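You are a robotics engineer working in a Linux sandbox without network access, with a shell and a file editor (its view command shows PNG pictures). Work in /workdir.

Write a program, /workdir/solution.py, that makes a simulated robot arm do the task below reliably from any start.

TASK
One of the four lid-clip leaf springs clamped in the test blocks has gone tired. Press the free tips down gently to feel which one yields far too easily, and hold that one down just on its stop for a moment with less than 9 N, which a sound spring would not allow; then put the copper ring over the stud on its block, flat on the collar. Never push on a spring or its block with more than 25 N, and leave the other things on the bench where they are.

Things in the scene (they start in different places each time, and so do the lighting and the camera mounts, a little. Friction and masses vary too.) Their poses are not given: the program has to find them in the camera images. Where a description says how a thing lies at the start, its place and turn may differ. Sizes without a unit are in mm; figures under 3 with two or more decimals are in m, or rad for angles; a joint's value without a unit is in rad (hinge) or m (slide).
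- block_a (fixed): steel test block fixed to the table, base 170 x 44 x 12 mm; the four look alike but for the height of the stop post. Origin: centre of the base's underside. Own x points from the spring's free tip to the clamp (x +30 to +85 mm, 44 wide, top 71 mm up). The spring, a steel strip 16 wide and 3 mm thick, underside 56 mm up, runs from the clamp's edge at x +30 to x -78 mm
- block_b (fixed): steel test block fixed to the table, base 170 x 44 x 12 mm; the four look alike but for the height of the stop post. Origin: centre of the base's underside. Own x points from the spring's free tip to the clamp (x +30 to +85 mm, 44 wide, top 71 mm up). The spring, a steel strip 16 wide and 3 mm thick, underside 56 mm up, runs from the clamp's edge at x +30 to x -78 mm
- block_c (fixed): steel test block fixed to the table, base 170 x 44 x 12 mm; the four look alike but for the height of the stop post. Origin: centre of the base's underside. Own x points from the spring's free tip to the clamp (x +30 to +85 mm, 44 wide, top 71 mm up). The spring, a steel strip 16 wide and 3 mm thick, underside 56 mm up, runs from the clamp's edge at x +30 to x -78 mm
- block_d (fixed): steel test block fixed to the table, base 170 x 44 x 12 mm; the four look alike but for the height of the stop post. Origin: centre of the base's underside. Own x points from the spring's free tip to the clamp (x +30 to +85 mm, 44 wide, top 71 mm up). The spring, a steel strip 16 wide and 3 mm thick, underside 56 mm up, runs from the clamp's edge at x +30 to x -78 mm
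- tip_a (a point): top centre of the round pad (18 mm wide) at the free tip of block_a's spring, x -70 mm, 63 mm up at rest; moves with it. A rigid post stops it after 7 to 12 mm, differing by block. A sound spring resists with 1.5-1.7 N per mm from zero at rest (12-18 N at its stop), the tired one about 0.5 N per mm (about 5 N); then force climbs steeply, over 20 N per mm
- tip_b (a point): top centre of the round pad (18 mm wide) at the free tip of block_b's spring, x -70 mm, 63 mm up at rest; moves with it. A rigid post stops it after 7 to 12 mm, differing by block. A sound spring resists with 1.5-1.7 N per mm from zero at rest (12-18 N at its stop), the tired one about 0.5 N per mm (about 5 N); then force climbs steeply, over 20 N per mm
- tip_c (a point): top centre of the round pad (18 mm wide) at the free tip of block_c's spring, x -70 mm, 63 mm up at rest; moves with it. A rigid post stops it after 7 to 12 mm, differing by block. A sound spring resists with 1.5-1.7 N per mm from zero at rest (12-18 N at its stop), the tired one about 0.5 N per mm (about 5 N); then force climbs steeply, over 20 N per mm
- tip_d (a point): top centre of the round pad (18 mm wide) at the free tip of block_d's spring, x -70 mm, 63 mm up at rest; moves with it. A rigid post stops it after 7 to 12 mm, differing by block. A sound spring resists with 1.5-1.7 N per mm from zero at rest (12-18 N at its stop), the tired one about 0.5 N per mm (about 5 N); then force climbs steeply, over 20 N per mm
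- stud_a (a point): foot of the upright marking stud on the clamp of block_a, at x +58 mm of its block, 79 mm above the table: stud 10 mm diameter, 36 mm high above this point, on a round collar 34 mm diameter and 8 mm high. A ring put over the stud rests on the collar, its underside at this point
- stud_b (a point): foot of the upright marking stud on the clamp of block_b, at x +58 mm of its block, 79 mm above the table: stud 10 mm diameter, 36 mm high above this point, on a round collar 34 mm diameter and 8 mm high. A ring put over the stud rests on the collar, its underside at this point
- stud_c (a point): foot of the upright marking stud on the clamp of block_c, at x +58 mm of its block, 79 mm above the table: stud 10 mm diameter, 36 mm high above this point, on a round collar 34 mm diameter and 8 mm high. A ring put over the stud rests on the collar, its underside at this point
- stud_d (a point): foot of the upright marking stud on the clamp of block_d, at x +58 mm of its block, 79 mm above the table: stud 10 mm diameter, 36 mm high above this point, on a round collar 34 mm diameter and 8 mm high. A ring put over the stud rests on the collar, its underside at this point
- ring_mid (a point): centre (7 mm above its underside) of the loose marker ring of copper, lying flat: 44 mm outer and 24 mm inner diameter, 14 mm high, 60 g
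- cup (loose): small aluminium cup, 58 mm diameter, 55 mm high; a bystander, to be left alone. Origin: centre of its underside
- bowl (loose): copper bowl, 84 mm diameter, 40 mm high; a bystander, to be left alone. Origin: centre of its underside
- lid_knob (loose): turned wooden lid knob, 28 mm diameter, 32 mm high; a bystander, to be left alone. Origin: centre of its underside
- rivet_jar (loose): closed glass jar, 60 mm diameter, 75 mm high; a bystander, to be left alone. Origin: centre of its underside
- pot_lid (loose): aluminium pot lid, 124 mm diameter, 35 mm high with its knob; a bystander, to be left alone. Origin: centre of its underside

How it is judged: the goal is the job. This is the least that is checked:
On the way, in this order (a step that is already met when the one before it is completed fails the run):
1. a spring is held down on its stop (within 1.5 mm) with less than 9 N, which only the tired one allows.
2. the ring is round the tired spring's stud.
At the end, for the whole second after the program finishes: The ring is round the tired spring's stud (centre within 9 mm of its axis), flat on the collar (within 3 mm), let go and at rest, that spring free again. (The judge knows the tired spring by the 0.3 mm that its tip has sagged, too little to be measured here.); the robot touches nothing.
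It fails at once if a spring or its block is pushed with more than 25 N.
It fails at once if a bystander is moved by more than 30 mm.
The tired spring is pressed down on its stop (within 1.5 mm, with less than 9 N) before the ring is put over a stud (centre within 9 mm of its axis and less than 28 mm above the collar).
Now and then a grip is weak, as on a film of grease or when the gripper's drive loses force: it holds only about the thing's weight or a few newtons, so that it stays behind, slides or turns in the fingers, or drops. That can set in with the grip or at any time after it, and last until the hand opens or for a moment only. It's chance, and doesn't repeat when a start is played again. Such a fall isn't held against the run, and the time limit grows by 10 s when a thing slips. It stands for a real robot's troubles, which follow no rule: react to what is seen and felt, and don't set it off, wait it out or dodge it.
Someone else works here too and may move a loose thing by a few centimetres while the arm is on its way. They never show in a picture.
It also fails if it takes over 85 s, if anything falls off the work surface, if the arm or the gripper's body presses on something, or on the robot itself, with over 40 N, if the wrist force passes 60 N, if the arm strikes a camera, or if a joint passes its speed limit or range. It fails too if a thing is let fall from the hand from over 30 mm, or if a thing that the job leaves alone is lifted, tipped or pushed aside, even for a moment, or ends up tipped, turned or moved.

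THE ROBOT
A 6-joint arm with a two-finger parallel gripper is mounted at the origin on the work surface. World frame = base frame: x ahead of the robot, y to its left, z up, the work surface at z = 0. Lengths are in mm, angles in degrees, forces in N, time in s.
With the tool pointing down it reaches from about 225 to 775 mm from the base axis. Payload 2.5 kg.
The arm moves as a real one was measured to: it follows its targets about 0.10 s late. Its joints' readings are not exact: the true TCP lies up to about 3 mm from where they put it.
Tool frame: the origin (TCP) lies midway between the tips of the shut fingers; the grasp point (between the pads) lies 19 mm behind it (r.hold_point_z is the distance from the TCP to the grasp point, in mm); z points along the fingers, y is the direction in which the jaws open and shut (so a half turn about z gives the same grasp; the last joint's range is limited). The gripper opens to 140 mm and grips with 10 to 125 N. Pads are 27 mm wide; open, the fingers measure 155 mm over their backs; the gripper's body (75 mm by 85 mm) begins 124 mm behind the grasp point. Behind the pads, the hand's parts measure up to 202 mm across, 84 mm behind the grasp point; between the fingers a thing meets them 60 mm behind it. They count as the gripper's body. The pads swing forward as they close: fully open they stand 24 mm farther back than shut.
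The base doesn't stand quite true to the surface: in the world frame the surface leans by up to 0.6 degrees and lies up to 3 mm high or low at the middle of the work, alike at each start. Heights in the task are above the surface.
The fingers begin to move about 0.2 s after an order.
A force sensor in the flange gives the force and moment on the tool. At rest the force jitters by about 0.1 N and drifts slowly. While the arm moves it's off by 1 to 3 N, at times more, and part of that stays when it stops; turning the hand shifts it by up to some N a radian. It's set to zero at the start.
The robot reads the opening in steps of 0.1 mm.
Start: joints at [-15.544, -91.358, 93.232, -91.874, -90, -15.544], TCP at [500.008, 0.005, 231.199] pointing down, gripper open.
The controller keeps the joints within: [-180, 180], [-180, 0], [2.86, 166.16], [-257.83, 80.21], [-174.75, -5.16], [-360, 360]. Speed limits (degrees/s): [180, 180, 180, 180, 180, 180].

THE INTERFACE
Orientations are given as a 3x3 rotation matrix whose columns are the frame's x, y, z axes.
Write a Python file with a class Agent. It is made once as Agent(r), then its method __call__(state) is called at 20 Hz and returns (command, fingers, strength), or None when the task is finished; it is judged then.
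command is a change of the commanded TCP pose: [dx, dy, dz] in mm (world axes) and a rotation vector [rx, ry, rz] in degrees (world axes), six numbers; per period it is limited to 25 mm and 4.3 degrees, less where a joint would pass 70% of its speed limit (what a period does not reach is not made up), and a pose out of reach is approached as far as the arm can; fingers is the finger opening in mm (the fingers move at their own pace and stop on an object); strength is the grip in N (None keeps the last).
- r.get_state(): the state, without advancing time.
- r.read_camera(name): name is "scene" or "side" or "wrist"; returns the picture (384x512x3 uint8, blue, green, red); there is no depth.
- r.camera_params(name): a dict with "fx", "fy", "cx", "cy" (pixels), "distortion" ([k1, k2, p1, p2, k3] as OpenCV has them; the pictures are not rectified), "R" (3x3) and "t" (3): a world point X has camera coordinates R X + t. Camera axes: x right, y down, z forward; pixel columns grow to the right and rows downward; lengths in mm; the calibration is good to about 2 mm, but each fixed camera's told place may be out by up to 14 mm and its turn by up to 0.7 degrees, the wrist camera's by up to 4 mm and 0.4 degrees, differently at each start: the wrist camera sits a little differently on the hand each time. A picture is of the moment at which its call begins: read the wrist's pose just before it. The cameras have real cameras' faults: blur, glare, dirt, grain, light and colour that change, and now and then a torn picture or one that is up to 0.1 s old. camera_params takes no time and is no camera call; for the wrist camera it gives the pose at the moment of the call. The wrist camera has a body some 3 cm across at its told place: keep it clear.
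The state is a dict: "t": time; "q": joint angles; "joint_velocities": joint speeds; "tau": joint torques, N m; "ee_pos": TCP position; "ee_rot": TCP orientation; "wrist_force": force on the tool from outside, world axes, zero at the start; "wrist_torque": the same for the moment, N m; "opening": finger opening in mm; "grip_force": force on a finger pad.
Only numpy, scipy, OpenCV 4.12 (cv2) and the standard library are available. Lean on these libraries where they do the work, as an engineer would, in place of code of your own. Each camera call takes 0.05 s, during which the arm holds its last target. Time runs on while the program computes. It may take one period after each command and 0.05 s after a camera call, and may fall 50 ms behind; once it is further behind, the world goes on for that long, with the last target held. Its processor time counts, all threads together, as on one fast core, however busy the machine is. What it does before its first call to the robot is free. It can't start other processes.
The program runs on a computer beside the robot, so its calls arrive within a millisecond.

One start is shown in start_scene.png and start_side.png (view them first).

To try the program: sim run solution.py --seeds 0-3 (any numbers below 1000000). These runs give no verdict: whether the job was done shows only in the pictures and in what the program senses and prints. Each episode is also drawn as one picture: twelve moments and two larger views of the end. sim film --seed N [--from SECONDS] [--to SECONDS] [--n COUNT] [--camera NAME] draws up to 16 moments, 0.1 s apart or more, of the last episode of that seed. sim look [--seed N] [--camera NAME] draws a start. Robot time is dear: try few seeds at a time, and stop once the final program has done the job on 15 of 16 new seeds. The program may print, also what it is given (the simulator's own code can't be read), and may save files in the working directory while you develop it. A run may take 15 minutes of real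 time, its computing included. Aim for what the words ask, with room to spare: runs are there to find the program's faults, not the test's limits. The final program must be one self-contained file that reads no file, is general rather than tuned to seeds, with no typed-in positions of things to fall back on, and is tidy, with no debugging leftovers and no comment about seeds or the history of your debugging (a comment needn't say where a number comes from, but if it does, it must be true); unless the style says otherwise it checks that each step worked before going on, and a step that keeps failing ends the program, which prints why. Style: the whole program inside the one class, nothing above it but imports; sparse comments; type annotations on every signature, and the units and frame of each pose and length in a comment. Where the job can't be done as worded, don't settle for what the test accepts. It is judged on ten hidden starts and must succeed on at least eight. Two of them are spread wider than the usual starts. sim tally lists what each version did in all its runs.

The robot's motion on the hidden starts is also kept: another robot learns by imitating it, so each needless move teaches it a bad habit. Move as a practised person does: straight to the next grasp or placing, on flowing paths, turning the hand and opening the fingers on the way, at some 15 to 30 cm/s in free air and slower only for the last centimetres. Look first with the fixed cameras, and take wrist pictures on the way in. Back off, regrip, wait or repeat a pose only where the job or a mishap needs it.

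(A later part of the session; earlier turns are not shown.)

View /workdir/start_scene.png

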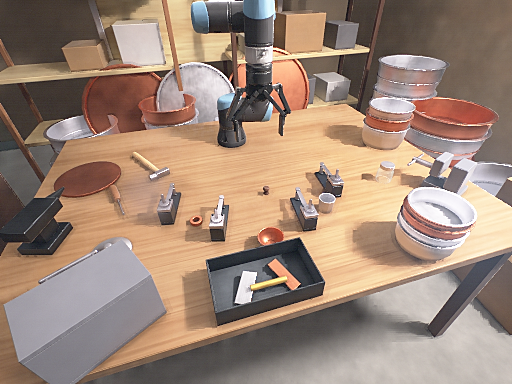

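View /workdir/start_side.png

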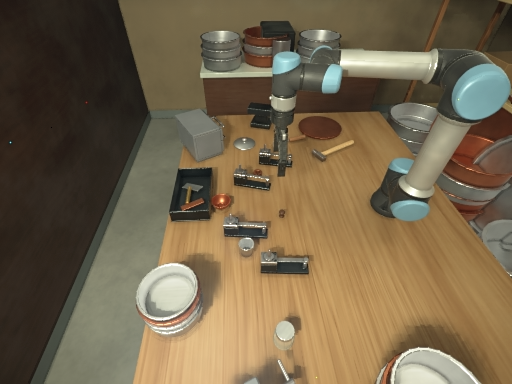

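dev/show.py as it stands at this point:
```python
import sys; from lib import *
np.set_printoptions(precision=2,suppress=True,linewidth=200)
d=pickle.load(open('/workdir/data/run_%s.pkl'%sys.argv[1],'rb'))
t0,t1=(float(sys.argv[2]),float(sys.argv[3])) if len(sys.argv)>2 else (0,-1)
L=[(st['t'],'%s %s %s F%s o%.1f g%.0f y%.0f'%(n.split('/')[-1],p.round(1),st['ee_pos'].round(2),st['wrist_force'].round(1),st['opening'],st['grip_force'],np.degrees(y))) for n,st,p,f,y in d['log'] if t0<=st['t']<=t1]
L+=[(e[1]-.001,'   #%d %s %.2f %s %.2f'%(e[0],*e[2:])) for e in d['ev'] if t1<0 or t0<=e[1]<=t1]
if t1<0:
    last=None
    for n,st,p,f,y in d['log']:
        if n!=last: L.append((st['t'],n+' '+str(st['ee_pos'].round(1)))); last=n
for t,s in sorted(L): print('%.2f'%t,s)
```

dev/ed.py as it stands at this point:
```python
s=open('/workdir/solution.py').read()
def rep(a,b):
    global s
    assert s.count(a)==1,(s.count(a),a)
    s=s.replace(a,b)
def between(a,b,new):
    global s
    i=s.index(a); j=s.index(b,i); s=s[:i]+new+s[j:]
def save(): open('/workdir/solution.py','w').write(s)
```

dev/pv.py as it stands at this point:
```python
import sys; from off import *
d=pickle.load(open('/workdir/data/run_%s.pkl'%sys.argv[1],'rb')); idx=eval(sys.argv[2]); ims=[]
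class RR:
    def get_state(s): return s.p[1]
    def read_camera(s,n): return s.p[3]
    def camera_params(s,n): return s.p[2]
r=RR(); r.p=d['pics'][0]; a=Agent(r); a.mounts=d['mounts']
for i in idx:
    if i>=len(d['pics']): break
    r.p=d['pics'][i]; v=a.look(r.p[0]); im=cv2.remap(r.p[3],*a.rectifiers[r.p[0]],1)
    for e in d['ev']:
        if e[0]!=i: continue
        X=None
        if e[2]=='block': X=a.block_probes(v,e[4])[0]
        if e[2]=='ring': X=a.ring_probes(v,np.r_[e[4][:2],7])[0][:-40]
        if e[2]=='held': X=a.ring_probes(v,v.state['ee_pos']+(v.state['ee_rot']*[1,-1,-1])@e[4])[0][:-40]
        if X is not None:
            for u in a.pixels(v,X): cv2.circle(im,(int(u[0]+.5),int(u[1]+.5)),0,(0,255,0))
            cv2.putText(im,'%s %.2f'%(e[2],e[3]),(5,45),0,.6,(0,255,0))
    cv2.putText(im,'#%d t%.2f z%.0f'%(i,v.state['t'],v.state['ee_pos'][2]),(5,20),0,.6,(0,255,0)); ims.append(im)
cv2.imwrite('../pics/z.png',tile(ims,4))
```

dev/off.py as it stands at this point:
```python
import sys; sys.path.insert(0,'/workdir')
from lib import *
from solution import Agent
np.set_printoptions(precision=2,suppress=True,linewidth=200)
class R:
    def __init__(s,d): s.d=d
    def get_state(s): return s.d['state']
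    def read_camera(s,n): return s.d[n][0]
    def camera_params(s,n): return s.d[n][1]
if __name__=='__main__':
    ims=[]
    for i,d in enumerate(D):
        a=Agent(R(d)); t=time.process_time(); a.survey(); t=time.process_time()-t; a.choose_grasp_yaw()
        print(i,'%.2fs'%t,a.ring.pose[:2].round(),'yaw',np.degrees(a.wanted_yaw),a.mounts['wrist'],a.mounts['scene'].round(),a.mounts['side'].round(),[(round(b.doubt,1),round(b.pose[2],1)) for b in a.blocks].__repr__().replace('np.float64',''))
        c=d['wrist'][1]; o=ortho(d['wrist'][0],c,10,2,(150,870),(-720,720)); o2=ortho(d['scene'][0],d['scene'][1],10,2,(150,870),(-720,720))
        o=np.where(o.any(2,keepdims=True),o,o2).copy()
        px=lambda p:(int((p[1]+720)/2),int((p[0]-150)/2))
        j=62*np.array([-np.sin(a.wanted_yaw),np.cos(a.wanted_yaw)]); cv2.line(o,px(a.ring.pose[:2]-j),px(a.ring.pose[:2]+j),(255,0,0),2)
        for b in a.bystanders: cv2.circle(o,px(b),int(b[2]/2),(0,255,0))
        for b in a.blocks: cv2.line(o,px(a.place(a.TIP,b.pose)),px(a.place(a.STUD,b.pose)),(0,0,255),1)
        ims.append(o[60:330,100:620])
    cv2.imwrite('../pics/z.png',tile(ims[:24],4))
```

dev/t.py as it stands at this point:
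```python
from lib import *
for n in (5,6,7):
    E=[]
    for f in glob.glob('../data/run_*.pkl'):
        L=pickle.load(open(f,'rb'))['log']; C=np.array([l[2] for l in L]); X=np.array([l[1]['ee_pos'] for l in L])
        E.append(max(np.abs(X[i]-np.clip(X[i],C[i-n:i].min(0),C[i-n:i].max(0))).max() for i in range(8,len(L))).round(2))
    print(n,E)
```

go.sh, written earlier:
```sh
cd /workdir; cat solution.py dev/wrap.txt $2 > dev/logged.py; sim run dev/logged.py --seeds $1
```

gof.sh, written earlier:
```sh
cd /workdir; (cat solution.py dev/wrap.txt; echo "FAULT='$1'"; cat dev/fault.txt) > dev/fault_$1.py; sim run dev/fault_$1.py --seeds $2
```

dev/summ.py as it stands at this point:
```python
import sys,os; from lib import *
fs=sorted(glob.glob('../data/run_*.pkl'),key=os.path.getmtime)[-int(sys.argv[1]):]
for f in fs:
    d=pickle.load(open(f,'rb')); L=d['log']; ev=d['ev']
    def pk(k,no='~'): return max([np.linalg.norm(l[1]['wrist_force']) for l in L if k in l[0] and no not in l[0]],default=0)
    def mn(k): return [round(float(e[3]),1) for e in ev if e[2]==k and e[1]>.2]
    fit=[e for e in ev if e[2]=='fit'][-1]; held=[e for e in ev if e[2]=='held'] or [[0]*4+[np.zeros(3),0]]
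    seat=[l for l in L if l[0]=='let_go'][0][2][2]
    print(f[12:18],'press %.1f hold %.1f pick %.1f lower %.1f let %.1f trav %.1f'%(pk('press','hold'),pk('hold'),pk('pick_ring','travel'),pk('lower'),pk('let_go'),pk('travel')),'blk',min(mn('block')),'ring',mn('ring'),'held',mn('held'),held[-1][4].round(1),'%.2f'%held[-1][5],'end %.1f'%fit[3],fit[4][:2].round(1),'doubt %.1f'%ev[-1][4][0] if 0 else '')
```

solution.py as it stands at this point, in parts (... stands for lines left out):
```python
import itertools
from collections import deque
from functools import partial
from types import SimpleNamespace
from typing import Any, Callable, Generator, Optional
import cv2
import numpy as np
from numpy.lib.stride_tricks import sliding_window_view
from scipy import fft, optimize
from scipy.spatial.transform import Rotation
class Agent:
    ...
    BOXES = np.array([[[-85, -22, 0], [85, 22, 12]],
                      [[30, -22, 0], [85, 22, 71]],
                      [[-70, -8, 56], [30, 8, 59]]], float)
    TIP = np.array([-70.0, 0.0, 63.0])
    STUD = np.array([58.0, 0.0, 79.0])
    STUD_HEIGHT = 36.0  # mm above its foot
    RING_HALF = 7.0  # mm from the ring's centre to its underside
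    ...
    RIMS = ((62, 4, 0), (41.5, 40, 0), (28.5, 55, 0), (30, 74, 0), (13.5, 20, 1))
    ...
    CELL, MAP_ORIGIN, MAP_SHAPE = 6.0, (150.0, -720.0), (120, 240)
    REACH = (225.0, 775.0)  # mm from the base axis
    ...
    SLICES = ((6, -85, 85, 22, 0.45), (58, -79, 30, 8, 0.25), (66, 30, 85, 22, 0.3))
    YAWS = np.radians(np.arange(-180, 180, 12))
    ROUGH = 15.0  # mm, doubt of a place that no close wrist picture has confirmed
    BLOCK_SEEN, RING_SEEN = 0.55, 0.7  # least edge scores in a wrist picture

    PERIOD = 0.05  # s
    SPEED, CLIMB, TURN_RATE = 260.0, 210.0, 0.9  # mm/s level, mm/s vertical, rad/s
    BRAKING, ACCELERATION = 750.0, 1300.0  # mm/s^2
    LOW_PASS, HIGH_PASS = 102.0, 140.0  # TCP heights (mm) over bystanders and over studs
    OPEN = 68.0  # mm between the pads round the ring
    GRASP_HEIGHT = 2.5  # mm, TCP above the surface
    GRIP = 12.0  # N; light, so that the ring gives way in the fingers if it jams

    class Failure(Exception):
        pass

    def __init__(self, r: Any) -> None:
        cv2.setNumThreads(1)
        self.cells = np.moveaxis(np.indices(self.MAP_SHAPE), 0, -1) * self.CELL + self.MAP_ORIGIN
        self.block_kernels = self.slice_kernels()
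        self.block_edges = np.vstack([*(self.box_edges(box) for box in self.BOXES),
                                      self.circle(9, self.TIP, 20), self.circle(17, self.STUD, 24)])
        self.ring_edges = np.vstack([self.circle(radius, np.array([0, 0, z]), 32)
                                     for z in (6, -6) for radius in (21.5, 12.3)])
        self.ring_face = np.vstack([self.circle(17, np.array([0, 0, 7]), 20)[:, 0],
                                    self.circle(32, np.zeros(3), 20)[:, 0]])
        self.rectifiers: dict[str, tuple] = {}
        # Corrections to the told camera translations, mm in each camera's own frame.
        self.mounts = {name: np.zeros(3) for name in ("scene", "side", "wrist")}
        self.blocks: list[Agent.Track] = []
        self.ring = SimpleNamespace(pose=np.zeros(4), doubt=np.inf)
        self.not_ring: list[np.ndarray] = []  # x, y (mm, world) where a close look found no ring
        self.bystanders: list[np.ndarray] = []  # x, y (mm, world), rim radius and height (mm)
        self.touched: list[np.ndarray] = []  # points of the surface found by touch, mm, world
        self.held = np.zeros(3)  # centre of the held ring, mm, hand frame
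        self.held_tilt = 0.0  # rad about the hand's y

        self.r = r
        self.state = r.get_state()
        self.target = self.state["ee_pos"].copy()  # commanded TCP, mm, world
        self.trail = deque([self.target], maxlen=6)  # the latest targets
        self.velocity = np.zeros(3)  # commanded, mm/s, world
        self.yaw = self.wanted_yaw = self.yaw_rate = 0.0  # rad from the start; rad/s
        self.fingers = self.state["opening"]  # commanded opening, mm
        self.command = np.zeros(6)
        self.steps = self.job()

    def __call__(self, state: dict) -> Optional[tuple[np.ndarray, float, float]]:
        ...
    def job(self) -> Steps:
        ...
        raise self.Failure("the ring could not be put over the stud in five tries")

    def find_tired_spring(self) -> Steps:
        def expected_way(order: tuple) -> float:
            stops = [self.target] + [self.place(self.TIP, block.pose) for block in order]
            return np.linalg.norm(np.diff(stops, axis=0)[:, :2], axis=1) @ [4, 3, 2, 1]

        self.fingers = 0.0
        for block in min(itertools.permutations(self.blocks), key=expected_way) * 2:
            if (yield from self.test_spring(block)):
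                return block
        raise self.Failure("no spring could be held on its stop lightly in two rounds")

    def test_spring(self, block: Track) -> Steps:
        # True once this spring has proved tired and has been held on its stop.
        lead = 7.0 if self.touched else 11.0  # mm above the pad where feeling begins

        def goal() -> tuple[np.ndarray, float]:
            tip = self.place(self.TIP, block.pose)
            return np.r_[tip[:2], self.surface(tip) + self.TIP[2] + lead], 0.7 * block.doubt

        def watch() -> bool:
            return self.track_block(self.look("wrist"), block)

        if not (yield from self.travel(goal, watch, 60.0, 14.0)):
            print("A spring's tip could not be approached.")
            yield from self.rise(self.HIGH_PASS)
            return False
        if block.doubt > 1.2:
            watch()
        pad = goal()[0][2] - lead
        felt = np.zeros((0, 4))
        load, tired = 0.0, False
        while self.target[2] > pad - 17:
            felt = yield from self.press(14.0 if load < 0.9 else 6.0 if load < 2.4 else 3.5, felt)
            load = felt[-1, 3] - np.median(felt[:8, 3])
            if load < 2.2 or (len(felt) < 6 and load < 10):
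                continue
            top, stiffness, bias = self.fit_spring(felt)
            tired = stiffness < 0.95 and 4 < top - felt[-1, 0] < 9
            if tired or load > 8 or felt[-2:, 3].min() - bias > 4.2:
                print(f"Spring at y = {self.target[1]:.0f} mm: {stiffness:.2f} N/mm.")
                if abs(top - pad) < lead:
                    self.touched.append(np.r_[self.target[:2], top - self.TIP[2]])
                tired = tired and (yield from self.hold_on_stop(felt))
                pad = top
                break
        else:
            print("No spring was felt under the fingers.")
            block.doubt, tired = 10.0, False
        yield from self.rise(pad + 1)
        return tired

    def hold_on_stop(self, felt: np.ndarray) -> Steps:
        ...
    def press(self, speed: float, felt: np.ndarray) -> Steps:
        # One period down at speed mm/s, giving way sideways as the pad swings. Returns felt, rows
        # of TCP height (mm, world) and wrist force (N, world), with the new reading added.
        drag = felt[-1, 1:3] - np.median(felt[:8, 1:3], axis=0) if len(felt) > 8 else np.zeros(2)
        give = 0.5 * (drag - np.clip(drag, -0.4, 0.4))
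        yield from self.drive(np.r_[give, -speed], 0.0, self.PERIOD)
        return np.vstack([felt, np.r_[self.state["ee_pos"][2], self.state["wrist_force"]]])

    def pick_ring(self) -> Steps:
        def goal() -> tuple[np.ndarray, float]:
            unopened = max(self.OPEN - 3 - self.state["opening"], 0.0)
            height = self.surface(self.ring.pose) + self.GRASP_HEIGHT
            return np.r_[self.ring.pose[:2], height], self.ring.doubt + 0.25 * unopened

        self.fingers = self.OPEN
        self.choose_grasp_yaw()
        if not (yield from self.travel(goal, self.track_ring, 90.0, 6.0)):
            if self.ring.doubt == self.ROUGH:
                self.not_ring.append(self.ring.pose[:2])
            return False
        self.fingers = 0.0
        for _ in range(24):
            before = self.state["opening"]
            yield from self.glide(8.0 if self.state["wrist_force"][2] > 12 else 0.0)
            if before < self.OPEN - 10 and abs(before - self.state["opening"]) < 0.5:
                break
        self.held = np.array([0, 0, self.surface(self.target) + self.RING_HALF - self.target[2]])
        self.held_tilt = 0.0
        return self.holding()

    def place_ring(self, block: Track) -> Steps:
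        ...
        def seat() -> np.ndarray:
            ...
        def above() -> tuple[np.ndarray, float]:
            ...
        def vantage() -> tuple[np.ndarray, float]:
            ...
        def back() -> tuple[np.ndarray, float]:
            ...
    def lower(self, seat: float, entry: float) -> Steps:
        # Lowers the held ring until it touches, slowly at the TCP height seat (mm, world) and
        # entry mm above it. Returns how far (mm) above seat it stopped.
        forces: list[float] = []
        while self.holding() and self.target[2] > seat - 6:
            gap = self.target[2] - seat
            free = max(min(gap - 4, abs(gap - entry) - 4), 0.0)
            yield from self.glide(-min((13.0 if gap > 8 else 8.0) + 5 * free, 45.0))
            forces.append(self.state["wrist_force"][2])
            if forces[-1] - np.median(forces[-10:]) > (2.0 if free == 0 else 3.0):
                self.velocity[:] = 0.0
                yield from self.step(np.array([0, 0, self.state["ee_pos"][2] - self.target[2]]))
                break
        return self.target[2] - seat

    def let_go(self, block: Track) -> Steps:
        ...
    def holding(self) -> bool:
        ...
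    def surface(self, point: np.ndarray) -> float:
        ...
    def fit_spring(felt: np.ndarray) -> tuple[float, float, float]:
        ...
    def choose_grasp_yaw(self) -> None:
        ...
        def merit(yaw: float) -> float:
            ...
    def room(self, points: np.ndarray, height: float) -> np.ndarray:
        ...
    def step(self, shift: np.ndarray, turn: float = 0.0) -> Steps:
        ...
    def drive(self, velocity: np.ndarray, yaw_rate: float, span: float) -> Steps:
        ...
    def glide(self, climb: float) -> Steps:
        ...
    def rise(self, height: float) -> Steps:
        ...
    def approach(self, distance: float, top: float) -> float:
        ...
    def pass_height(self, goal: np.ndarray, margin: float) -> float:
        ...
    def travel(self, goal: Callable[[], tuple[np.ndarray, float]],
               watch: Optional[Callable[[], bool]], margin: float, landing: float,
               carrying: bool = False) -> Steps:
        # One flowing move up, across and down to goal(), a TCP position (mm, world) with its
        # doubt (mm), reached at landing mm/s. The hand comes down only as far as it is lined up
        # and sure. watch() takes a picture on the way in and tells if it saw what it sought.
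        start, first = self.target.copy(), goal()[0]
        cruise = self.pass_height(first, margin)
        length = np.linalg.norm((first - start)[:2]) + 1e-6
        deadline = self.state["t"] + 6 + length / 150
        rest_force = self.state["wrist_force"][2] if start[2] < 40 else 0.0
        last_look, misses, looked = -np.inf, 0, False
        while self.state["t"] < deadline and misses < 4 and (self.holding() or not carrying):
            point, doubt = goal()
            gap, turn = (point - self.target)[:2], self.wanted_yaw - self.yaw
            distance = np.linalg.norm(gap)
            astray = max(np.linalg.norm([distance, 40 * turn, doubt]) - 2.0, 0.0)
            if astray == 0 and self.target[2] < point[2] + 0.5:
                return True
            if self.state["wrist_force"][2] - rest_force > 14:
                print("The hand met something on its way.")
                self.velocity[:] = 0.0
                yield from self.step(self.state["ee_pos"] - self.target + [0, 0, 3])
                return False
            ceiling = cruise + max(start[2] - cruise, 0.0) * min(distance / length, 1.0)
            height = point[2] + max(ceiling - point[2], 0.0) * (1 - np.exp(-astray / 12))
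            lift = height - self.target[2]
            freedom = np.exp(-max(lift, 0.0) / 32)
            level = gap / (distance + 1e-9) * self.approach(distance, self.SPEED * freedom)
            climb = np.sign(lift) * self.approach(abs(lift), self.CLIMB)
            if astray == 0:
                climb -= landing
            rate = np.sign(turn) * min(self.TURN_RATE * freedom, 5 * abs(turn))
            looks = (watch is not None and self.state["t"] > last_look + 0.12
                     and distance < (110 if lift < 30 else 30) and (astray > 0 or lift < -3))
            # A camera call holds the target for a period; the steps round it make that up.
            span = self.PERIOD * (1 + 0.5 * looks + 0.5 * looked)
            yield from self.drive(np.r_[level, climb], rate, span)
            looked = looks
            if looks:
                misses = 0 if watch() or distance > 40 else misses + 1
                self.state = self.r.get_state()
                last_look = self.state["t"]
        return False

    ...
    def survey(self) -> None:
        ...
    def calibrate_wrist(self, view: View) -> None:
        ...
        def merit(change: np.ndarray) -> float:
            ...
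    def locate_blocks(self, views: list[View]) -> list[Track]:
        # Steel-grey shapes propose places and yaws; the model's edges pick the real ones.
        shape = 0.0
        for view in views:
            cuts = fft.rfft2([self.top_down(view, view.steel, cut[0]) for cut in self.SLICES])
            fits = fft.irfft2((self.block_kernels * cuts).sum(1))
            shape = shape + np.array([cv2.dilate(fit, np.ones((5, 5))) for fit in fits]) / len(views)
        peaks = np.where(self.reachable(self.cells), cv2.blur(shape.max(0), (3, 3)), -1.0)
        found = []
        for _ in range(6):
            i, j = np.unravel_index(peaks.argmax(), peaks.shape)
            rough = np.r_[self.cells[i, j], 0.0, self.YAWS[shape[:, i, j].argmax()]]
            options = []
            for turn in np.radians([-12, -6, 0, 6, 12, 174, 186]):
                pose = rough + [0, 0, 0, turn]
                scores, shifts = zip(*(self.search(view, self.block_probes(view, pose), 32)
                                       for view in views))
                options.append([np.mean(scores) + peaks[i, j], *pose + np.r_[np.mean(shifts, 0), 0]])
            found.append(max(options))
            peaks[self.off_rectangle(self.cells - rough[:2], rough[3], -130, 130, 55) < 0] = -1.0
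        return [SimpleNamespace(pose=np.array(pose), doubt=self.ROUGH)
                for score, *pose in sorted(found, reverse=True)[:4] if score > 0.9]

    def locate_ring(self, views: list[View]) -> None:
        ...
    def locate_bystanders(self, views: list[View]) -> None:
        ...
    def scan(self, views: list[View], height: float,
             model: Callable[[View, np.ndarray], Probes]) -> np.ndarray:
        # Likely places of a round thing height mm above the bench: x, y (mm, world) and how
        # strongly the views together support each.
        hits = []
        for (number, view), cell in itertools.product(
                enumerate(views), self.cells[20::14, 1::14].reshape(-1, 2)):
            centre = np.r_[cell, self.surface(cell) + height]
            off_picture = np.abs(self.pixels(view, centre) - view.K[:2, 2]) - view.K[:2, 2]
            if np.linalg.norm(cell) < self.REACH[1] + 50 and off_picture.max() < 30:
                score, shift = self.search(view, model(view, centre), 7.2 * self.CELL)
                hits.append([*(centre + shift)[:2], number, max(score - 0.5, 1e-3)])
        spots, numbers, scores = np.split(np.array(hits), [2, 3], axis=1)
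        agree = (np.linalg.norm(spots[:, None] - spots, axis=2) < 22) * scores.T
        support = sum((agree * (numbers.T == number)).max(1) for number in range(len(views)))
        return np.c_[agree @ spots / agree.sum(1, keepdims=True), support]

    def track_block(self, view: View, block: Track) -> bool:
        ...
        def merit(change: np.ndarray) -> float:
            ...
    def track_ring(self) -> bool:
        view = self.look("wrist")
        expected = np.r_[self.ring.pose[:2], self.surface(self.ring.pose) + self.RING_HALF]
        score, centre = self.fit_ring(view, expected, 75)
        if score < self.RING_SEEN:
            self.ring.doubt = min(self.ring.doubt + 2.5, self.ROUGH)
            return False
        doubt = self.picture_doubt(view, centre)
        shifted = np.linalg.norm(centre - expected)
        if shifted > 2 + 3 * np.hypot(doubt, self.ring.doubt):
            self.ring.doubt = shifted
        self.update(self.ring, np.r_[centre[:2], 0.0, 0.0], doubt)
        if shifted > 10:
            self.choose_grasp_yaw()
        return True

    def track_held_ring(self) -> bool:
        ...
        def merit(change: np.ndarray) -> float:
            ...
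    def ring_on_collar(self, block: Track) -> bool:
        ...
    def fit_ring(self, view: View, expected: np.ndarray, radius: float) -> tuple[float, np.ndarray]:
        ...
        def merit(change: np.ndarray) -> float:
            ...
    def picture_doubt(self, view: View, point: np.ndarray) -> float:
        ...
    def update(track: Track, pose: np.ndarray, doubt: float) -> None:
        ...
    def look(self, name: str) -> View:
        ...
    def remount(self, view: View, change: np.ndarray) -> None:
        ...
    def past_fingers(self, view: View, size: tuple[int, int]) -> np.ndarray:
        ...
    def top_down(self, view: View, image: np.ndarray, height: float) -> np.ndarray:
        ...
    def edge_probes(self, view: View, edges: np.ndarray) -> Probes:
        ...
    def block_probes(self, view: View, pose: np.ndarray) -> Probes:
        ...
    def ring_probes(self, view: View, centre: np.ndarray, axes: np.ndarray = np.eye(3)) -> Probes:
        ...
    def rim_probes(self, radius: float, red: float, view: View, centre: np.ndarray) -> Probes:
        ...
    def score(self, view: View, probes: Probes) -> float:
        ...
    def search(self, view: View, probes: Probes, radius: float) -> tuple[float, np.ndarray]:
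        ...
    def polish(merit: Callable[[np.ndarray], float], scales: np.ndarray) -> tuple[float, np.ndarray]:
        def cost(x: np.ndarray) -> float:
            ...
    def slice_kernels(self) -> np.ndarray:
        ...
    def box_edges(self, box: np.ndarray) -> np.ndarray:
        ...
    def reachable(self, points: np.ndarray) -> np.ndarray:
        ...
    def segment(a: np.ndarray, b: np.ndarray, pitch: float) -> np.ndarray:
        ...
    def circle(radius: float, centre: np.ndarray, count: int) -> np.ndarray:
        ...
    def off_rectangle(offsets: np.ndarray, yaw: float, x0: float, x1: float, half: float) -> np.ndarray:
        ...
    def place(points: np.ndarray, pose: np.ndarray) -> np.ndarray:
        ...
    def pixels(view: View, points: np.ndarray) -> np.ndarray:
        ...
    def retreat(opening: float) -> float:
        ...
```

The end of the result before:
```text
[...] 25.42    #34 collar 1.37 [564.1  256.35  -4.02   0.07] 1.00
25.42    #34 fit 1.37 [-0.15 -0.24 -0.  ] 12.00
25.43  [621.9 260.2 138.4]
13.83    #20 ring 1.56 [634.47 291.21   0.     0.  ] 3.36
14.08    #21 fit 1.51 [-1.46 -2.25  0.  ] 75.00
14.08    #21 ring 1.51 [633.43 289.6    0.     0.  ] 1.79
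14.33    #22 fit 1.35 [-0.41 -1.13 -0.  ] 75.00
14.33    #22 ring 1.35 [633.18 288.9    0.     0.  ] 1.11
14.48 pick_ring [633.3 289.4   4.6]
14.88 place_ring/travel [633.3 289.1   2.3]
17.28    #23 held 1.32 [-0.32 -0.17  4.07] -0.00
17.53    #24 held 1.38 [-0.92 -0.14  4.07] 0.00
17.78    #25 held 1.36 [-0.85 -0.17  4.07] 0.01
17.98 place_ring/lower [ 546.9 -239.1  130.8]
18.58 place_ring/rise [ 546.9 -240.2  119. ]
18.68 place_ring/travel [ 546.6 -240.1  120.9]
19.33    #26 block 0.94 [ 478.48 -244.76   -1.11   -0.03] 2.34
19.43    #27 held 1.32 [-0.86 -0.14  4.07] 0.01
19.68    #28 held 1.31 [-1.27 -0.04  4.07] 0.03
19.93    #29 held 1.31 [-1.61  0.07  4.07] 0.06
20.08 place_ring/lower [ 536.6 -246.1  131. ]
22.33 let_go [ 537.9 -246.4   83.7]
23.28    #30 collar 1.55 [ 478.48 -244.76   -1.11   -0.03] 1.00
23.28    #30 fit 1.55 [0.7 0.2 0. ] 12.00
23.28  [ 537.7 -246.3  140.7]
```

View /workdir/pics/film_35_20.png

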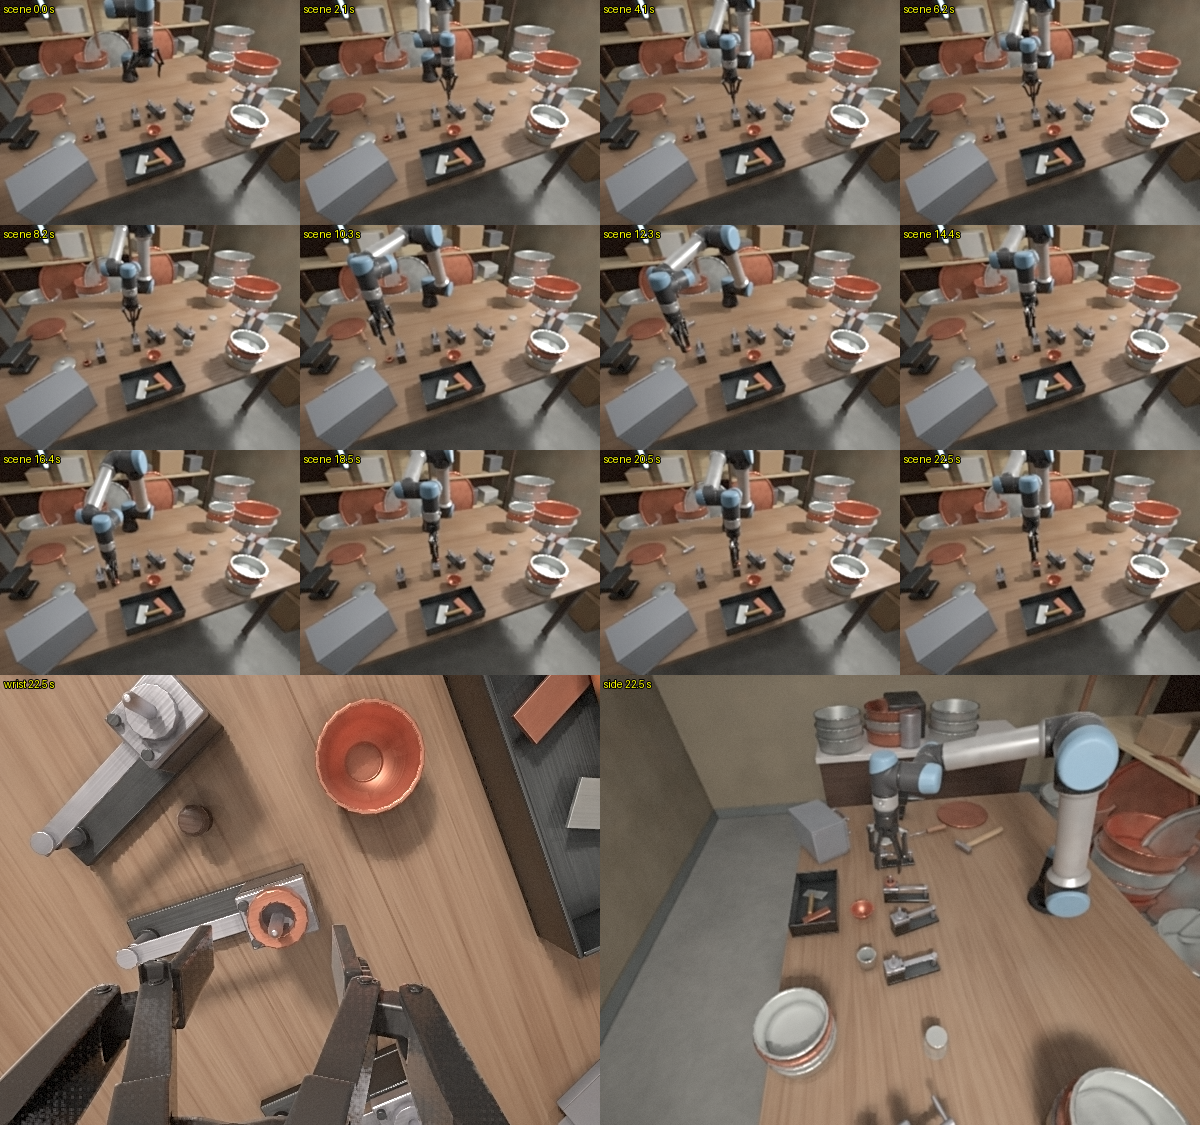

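```bash
cd /workdir/dev; python3 show.py 149890 22.9 25 | cut -c1-105; python3 summ.py 5
```

```text
22.93 lower [621.9 260.2  86.8] [621.85 260.21  92.42] F[-1.5 -0.4 -0. ] o42.1 g12 y25
22.98 lower [621.9 260.2  85.8] [621.85 260.21  90.2 ] F[-1.  -0.3 -0. ] o42.1 g12 y25
23.02 lower [621.9 260.2  85.1] [621.86 260.2   88.25] F[-0.7 -0.4 -0.2] o42.1 g12 y25
23.07 lower [621.9 260.2  84.5] [621.79 260.2   86.71] F[-1.3 -0.4 -0.1] o42.1 g12 y25
23.12 lower [621.9 260.2  84.1] [621.79 260.2   85.65] F[-1.  -0.4  0. ] o42.1 g12 y25
23.18 lower [621.9 260.2  83.7] [621.8  260.19  84.9 ] F[-1.  -0.6  0. ] o42.1 g12 y25
23.23 lower [621.9 260.2  83.3] [621.82 260.2   84.35] F[-0.7 -0.4  0.2] o42.1 g12 y25
23.27 lower [621.9 260.2  82.9] [621.83 260.21  83.9 ] F[-0.9 -0.2 -0.2] o42.1 g12 y25
23.32 lower [621.9 260.2  82.5] [621.84 260.21  83.5 ] F[-1.1 -0.3  0.1] o42.1 g12 y25
23.38 lower [621.9 260.2  82.1] [621.84 260.21  83.1 ] F[-1.  -0.1  0.1] o42.1 g12 y25
23.43 lower [621.9 260.2  81.7] [621.85 260.21  82.7 ] F[-0.8 -0.1  0. ] o42.1 g12 y25
23.48 lower [621.9 260.2  81.3] [621.84 260.21  82.3 ] F[-0.9 -0.2  0.1] o42.1 g12 y25
23.52 lower [621.9 260.2  80.9] [621.85 260.21  81.9 ] F[-0.9 -0.6  0.1] o42.1 g12 y25
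23.57 lower [621.9 260.2  80.5] [621.85 260.21  81.5 ] F[-1.  -0.4 -0.3] o42.1 g12 y25
23.62 lower [621.9 260.2  80.1] [621.85 260.21  81.1 ] F[-1.3 -0.2  0.9] o42.1 g12 y25
23.68 lower [621.9 260.2  79.7] [621.91 260.23  80.81] F[-1.1 -0.5  2. ] o42.1 g12 y25
23.73 lower [621.9 260.2  79.3] [621.95 260.25  80.48] F[-0.8 -0.4  1.4] o42.1 g12 y25
23.77 lower [621.9 260.2  78.9] [621.97 260.25  80.11] F[-1.  -0.4  1.5] o42.1 g12 y25
23.82 lower [621.9 260.2  78.5] [621.97 260.25  79.71] F[-1.  -0.3  2.1] o42.1 g12 y25
23.88 lower [621.9 260.2  78.1] [621.97 260.25  79.32] F[-1.  -0.4  2. ] o42.1 g12 y25
23.93 lower [621.9 260.2  77.7] [621.97 260.25  78.92] F[-1.4 -0.4  1.8] o42.1 g12 y25
23.98 lower [621.9 260.2  77.3] [621.97 260.25  78.52] F[-1.2 -0.2  2. ] o42.1 g12 y25
24.02 lower [621.9 260.2  76.9] [621.98 260.25  78.12] F[-1.  -0.1  1.9] o42.1 g12 y25
24.07 lower [621.9 260.2  76.5] [621.98 260.25  77.72] F[-1.1 -0.2  1.9] o42.1 g12 y25
24.12 lower [621.9 260.2  76.1] [621.98 260.25  77.32] F[-1.3 -0.1  1.9] o42.1 g12 y25
24.18 lower [621.9 260.2  75.7] [621.97 260.25  76.92] F[-1.1 -0.5  1.7] o42.1 g12 y25
24.23 lower [621.9 260.2  75.3] [621.97 260.25  76.52] F[-1.  -0.5  1.9] o42.1 g12 y25
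24.27 lower [621.9 260.2  74.9] [621.98 260.24  76.12] F[-1.1 -0.4  2. ] o42.2 g12 y25
24.32 lower [621.9 260.2  74.5] [621.97 260.25  75.71] F[-1.2 -0.5  2. ] o42.2 g12 y25
24.38 lower [621.9 260.2  74.1] [621.98 260.24  75.32] F[-1.1 -0.3  1.9] o42.2 g12 y25
24.43 let_go [621.9 260.2  74.1] [621.98 260.23  74.91] F[-1.2 -0.5  1.8] o42.2 g12 y25
24.48 let_go [621.9 260.2  74.1] [621.98 260.24  74.54] F[-0.9 -0.8  1.4] o42.2 g12 y25
24.52 let_go [621.9 260.2  74.1] [621.96 260.23  74.3 ] F[-1.  -0.3  1.6] o42.2 g12 y25
24.57 let_go [621.9 260.2  74.1] [621.97 260.23  74.23] F[-1.1 -0.3  1.8] o42.2 g12 y25
24.62 let_go [621.9 260.2  74.1] [621.96 260.23  74.2 ] F[-1.1 -0.3  2. ] o42.2 g12 y25
24.68 let_go [621.9 260.2  77.3] [621.91 260.22  74.12] F[-1.  -0.4  0.5] o52.1 g0 y25
24.73 let_go [621.9 260.2  83.8] [621.79 260.2   74.2 ] F[-1.  -0.2 -0.1] o64.5 g0 y25
24.77 let_go [621.9 260.2  93.6] [621.62 260.16  75.69] F[-0.3 -0.2 -0.8] o67.9 g0 y25
24.82 let_go [621.9 260.2 103.6] [621.49 260.12  79.81] F[-0.8 -0.9 -1.3] o68.0 g0 y25
24.88 let_go [621.9 260.2 112.1] [621.5  260.12  86.93] F[-1.3 -0.8 -0.5] o68.0 g0 y25
24.93 let_go [621.9 260.2 119.3] [621.72 260.17  95.99] F[-1.2 -0.5  0.6] o68.0 g0 y25
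24.98 let_go [621.9 260.2 125.1] [621.96 260.23 105.19] F[-0.7 -1.1  1.1] o68.0 g0 y25
158506 press 5.3 hold 7.5 pick 4.5 lower 6.4 let 7.0 trav 5.6 blk 0.4 ring [1.5, 1.5, 1.7, 1.7, 1.6, 1.4, 1.5, 1.6, 1.4] held [1.5, 1.5, 1.5] [-0.3 -0.1  4. ] 0.00 end 1.8 [-0.1  0.6] 
149890 press 5.3 hold 7.0 pick 1.7 lower 2.4 let 2.5 trav 3.8 blk 0.5 ring [1.5, 1.5, 1.6, 1.3, 1.3, 1.3, 1.5, 1.4, 1.3, 1.2, 1.2] held [1.3, 1.3, 1.3] [ 0.1 -0.1  4.4] 0.03 end 1.4 [-0.2 -0.2] 
134578 press 2.5 hold 7.1 pick 0.7 lower 4.5 let 5.6 trav 4.0 blk 0.8 ring [1.5, 1.6, 1.6, 1.0, 0.9, 1.5, 1.4, 1.3] held [1.2, 1.2, 1.3] [-0.3  0.   4.4] 0.00 end 1.5 [ 0.3 -0.1] 
137049 press 4.9 hold 6.5 pick 0.8 lower 4.9 let 7.1 trav 4.1 blk 0.6 ring [1.4, 1.5, 1.6, 1.5, 1.3] held [1.3, 1.4, 1.4, 1.3, 1.3, 1.3] [-1.6  0.1  4.1] 0.06 end 1.6 [0.7 0.2] 
177622 press 5.1 hold 7.5 pick 7.1 lower 8.6 let 9.8 trav 9.2 blk 0.8 ring [1.2, 1.6, 1.7, 1.6, 1.5, 0.2, 1.0, 1.6, 1.6, 1.5] held [1.5, 1.5, 1.5, 1.6, 1.5, 1.5] [0.1 0.4 4. ] 0.03 end 1.6 [ 0.3 -0.4]
```

```bash
cd /workdir/dev; python3 - <<'E'
from ed import *
between("        felt = np.zeros((0, 4))","    def pick_ring",'''        self.felt = np.zeros((0, 4))
        load, tired = 0.0, False
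        while self.target[2] > pad - 17:
            yield from self.press(14.0 if load < 0.9 else 6.0 if load < 2.4 else 3.5)
            heights, forces = self.felt[:, 0], self.felt[:, 3]
            load = forces[-1] - np.median(forces[:8])
            if load < 2.2 or (len(forces) < 6 and load < 10):
                continue
            top, stiffness, bias = self.fit_spring(self.felt)
            tired = stiffness < 0.95 and 4 < top - heights[-1] < 9
            if tired or load > 8 or forces[-2:].min() - bias > 4.2:
                print(f"Spring at y = {self.target[1]:.0f} mm: {stiffness:.2f} N/mm.")
                if abs(top - pad) < lead:
                    self.touched.append(np.r_[self.target[:2], top - self.TIP[2]])
                tired = tired and (yield from self.press_to_stop())
                pad = top
                break
        else:
            print("No spring was felt under the fingers.")
            block.doubt, tired = self.ROUGH, False
        yield from self.rise(pad + 1)
        return tired

    def press_to_stop(self) -> Steps:
        # The stop shows as force in excess of the spring's straight line. The nearer the force
        # is to the limit, the slower the hand, since it overshoots by its lag.
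        while True:
            top, stiffness, bias = self.fit_spring(self.felt[:-2])
            depth, load = top - self.felt[-1, 0], self.felt[-1, 3] - bias  # mm, N
            if load > stiffness * depth + 0.7:
                wanted = min(stiffness * depth + 1.6, 8.0)
                if (yield from self.hold(wanted + bias)):
                    load = self.felt[-10:, 3].mean() - bias
                    print(f"Held on its stop, {depth:.1f} mm down, with {load:.1f} N.")
                    return True
            if self.felt[-1, 3] - bias > 8.3 or depth > 14:
                print("The spring's stop was not felt.")
                return False
            yield from self.press(np.clip((7.8 - load) / 2.0, 0.6, 2.5))

    def hold(self, force: float) -> Steps:
        # True once force (N, as the sensor reads it) has been borne for 0.7 s without yielding.
        floor = self.felt[-1, 0] - 0.3  # mm, world
        yield from self.press(-2.0)
        for _ in range(60):
            yield from self.press(np.clip(0.25 * (force - self.felt[-1, 3]), -2.0, 1.0))
            if self.felt[-1, 0] < floor:
                break
            errors = self.felt[-14:, 3] - force
            if abs(errors.mean()) < 0.4 and np.abs(errors).max() < 0.9:
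                return True
        return False

    def press(self, speed: float) -> Steps:
        # One period down at speed mm/s, giving way sideways as the pad swings.
        drag = np.zeros(2)
        if len(self.felt) > 8:
            drag = self.felt[-1, 1:3] - np.median(self.felt[:8, 1:3], axis=0)
        give = 0.5 * (drag - np.clip(drag, -0.4, 0.4))  # mm/s, world
        yield from self.drive(np.r_[give, -speed], 0.0, self.PERIOD)
        self.felt = np.vstack([self.felt, np.r_[self.state["ee_pos"][2], self.state["wrist_force"]]])

''')
rep("""        self.held = np.zeros(3)""","""        self.felt = np.zeros((0, 4))  # the present press: TCP height (mm) and force (N), world
        self.held = np.zeros(3)""")
rep("""        self.fingers = 0.0
        for _ in range(24):""","""        self.fingers = self.SQUEEZE
        for _ in range(24):""")
rep("""    OPEN = 68.0  # mm between the pads round the ring
""","""    OPEN, SQUEEZE = 68.0, 28.0  # finger openings (mm): round the ring, and ordered to grip it
""")
rep("so that the ring gives way in the fingers if it jams","so that a jammed ring can give way in the fingers")
rep("""            if forces[-1] - np.median(forces[-10:]) > (2.0 if free == 0 else 3.0):
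""","""            loads = np.array(forces[-3:]) - np.median(forces)
            if loads[-1] > (2.2 if free == 0 else 3.0) or loads.min() > 1.3:
""")
rep("""        rest_force = self.state["wrist_force"][2] if start[2] < 40 else 0.0
""","")
rep("[2] - rest_force > 14","[2] > 14")
rep("if shifted > 10:","if shifted > 10 or self.ring.doubt > 2.5:")
rep("self.cells[20::14","self.cells[14::14")
rep("""        for _ in range(6):
            i, j""","""        for _ in range(8):
            i, j""")
save()
E
sed -i "s/pk('hold')/pk('press_to_stop')/; s/pk('press','hold')/pk('press','press_to_stop')/" summ.py; bash go.sh 21-24 | grep -v drawn; python3 summ.py 4; bash gof.sh lower 25; awk 'length>100{print FILENAME": "FNR": "length}' ../solution.py
```

```text
seed 21: ran (16.07 s, 0.57 s of it while the program computed)
  peaks (forces smoothed over 0.04 s; joint_speed as a share of its limit): {'wrist_N': 6.79, 'joint_speed': 0.29}
  printed:
    Spring at y = 221 mm: 0.43 N/mm.
    Held on its stop, 9.2 mm down, with 6.6 N.
    Done: the ring lies on the tired spring's collar.
    tag 180202 touched [[450.4, 220.8, -0.7]]
seed 22: ran (15.78 s, 0.58 s of it while the program computed)
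  peaks (forces smoothed over 0.04 s; joint_speed as a share of its limit): {'wrist_N': 6.86, 'joint_speed': 0.27}
  printed:
    Spring at y = -43 mm: 0.52 N/mm.
    Held on its stop, 9.0 mm down, with 6.7 N.
    Done: the ring lies on the tired spring's collar.
    tag 115366 touched [[480.6, -43.4, 0.2]]
seed 23: ran (26.62 s, 0.62 s of it while the program computed)
  peaks (forces smoothed over 0.04 s; joint_speed as a share of its limit): {'wrist_N': 6.73, 'joint_speed': 0.24}; upsets: ['ring was moved 27 mm at 1.2 s']
  printed:
    Spring at y = 134 mm: 1.80 N/mm.
    Spring at y = -169 mm: 1.84 N/mm.
    Spring at y = -363 mm: 1.70 N/mm.
    Spring at y = 446 mm: 0.66 N/mm.
    Held on its stop, 8.9 mm down, with 6.5 N.
    Done: the ring lies on the tired spring's collar.
    tag 102365 touched [[562.9, 134.3, -0.5], [565.8, -169.3, 1.1], [330.9, -363.2, 1.5], [378.6, 445.9, -3.3]]
seed 24: ran (16.25 s, 0.6 s of it while the program computed)
  peaks (forces smoothed over 0.04 s; joint_speed as a share of its limit): {'wrist_N': 7.2, 'joint_speed': 0.29}; upsets: ['ring was moved 35 mm at 7.0 s']
  printed:
    Spring at y = 57 mm: 0.52 N/mm.
    Held on its stop, 8.6 mm down, with 6.2 N.
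    Done: the ring lies on the tired spring's collar.
    tag 138429 touched [[423.7, 56.5, -0.6]]
4 run
180202 press 2.6 hold 7.3 pick 0.5 lower 2.1 let 4.6 trav 2.7 blk 0.8 ring [1.6, 1.7, 1.8, 1.6, 1.4] held [1.5, 1.4, 1.4] [-0.2  0.   4.2] 0.01 end 1.7 [ 0.7 -0.2] 
115366 press 2.8 hold 7.4 pick 1.3 lower 6.6 let 8.0 trav 4.3 blk 1.3 ring [1.5, 1.6, 1.6, 1.5, 1.3] held [1.5, 1.5, 1.3] [-0.4  0.3  4.2] -0.01 end 1.6 [ 0.5 -0.1] 
138429 press 2.6 hold 7.8 pick 3.5 lower 6.4 let 7.8 trav 4.1 blk 1.1 ring [1.1, 1.0, 1.1, 1.1, 1.1, 0.9] held [1.2, 1.0, 1.0] [0.3 0.2 4.4] -0.07 end 1.1 [-0.4 -0.4] 
102365 press 5.1 hold 6.9 pick 1.4 lower 3.8 let 4.5 trav 4.2 blk 0.5 ring [1.4, 1.3, 1.2, 1.2, 1.2] held [1.5, 1.5, 1.4] [0.5 0.1 4. ] 0.02 end 1.3 [ 0.3 -1. ] 
seed 25: ran (19.62 s, 0.52 s of it while the program computed)
  peaks (forces smoothed over 0.04 s; joint_speed as a share of its limit): {'wrist_N': 7.16, 'joint_speed': 0.29}
  printed:
    Spring at y = 78 mm: 1.84 N/mm.
    Spring at y = 212 mm: 1.69 N/mm.
    Spring at y = -178 mm: 0.61 N/mm.
    Held on its stop, 9.2 mm down, with 6.1 N.
    fault lower at 17.1167
    Done: the ring lies on the tired spring's collar.
    tag 98725 touched [[554.9, 78.2, -0.4], [396.0, 211.9, -1.3], [442.0, -177.9, 0.2]]
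seed 25 drawn, picture: /workdir/pics/film_40_25.png
1 run
../solution.py: 203: 101
../solution.py: 446: 104
../solution.py: 477: 101
../solution.py: 488: 101
../solution.py: 548: 101
../solution.py: 618: 101
../solution.py: 637: 102
../solution.py: 653: 101
../solution.py: 712: 103
../solution.py: 718: 113
../solution.py: 745: 101
../solution.py: 793: 104
```

```bash
cd /workdir/dev; python3 pv.py 138429 'range(5,17)'; cat > t.py <<'E'
from off import *
class RR:
    def get_state(s): return s.p[1]
    def read_camera(s,n): return s.p[3]
    def camera_params(s,n): return s.p[2]
rng=np.random.default_rng(0); F=[]
for f in sorted(glob.glob('../data/run_*.pkl')):
    d=pickle.load(open(f,'rb')); r=RR(); r.p=d['pics'][0]; a=Agent(r); a.mounts=d['mounts']
    es=[e for e in d['ev'] if e[2]=='ring' and e[3]>.8][:5]; fm=(0,); deg=[]
    for e in es[2::2]:
        p=r.p=d['pics'][e[0]]; v=a.look('wrist'); c=np.r_[e[4][:2],7]
        for dx in (-100,0,100):
            for dy in (-200,-100,0,100,200):
                sc,q=a.fit_ring(v,c+[dx,dy,0],50)
                if np.linalg.norm(q-c)>15: fm=max(fm,(round(sc,2),(q-c)[:2].round().tolist()))
        im=cv2.GaussianBlur(p[3].astype(np.float32),(0,0),1.5)*.5+rng.normal(0,4,p[3].shape)
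        r.p=(*p[:3],im.clip(0,255).astype(np.uint8)); sc,q=a.fit_ring(a.look('wrist'),c+[10,10,0],75); deg.append('%.2f->%.2f (%.1f)'%(e[3],sc,np.linalg.norm(q-c)))
    print(f[12:18],fm,deg)
E
python3 t.py
```

View /workdir/pics/z.png

```text
102365 (np.float64(0.35), [138.0, -144.0]) ['1.24->0.97 (1.4)', '1.23->0.98 (0.7)']
110308 (np.float64(0.37), [44.0, -141.0]) ['1.43->1.08 (1.3)', '1.27->0.95 (1.6)']
111439 (np.float64(0.5), [133.0, 63.0]) ['1.62->1.13 (0.8)', '1.36->1.08 (1.0)']
115366 (np.float64(0.41), [63.0, 216.0]) ['1.60->1.22 (1.7)', '1.32->1.00 (0.3)']
132120 (np.float64(0.38), [-148.0, 51.0]) ['1.37->0.96 (0.2)', '1.20->0.84 (0.6)']
134578 (np.float64(1.57), [-10.0, -32.0]) ['1.56->1.23 (33.0)', '0.90->0.69 (1.0)']
137049 (np.float64(0.26), [1.0, -61.0]) ['1.56->1.06 (1.2)', '1.35->0.82 (0.6)']
138429 (np.float64(0.49), [108.0, -86.0]) ['1.06->0.79 (3.1)', '1.05->0.89 (1.8)']
138877 (np.float64(0.56), [-3.0, 186.0]) ['1.08->0.77 (1.7)', '1.10->0.82 (0.7)']
139120 (np.float64(0.45), [-8.0, -139.0]) ['1.61->1.35 (3.9)', '1.45->1.13 (1.8)']
145246 (np.float64(0.36), [-70.0, -217.0]) ['1.69->1.49 (0.6)', '1.27->1.09 (0.3)']
148766 (np.float64(0.37), [14.0, 137.0]) ['1.55->0.94 (2.6)', '1.24->0.76 (0.8)']
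149890 (np.float64(0.56), [64.0, 224.0]) ['1.56->1.25 (0.7)', '1.29->0.93 (1.0)']
150856 (np.float64(0.49), [7.0, -116.0]) ['1.55->1.23 (3.4)', '1.37->1.04 (1.4)']
155350 (np.float64(0.42), [113.0, -61.0]) ['1.31->0.96 (0.9)']
155433 (np.float64(0.54), [129.0, 107.0]) ['1.68->1.40 (1.1)', '1.27->1.13 (1.0)']
158506 (np.float64(0.57), [11.0, -80.0]) ['1.66->1.32 (4.5)', '1.57->1.23 (0.6)']
165504 (np.float64(0.37), [106.0, -227.0]) ['1.57->1.26 (0.4)', '1.37->1.07 (1.5)']
170439 (np.float64(0.67), [74.0, -83.0]) ['1.74->1.46 (0.8)', '1.44->1.21 (1.0)']
177622 (np.float64(0.59), [12.0, 74.0]) ['1.71->1.33 (2.9)', '1.49->1.23 (0.3)']
180202 (np.float64(0.44), [60.0, -204.0]) ['1.77->1.51 (0.6)', '1.41->0.97 (1.6)']
98725. (np.float64(0.48), [134.0, 117.0]) ['1.71->1.41 (0.4)', '1.31->1.05 (0.6)']
```

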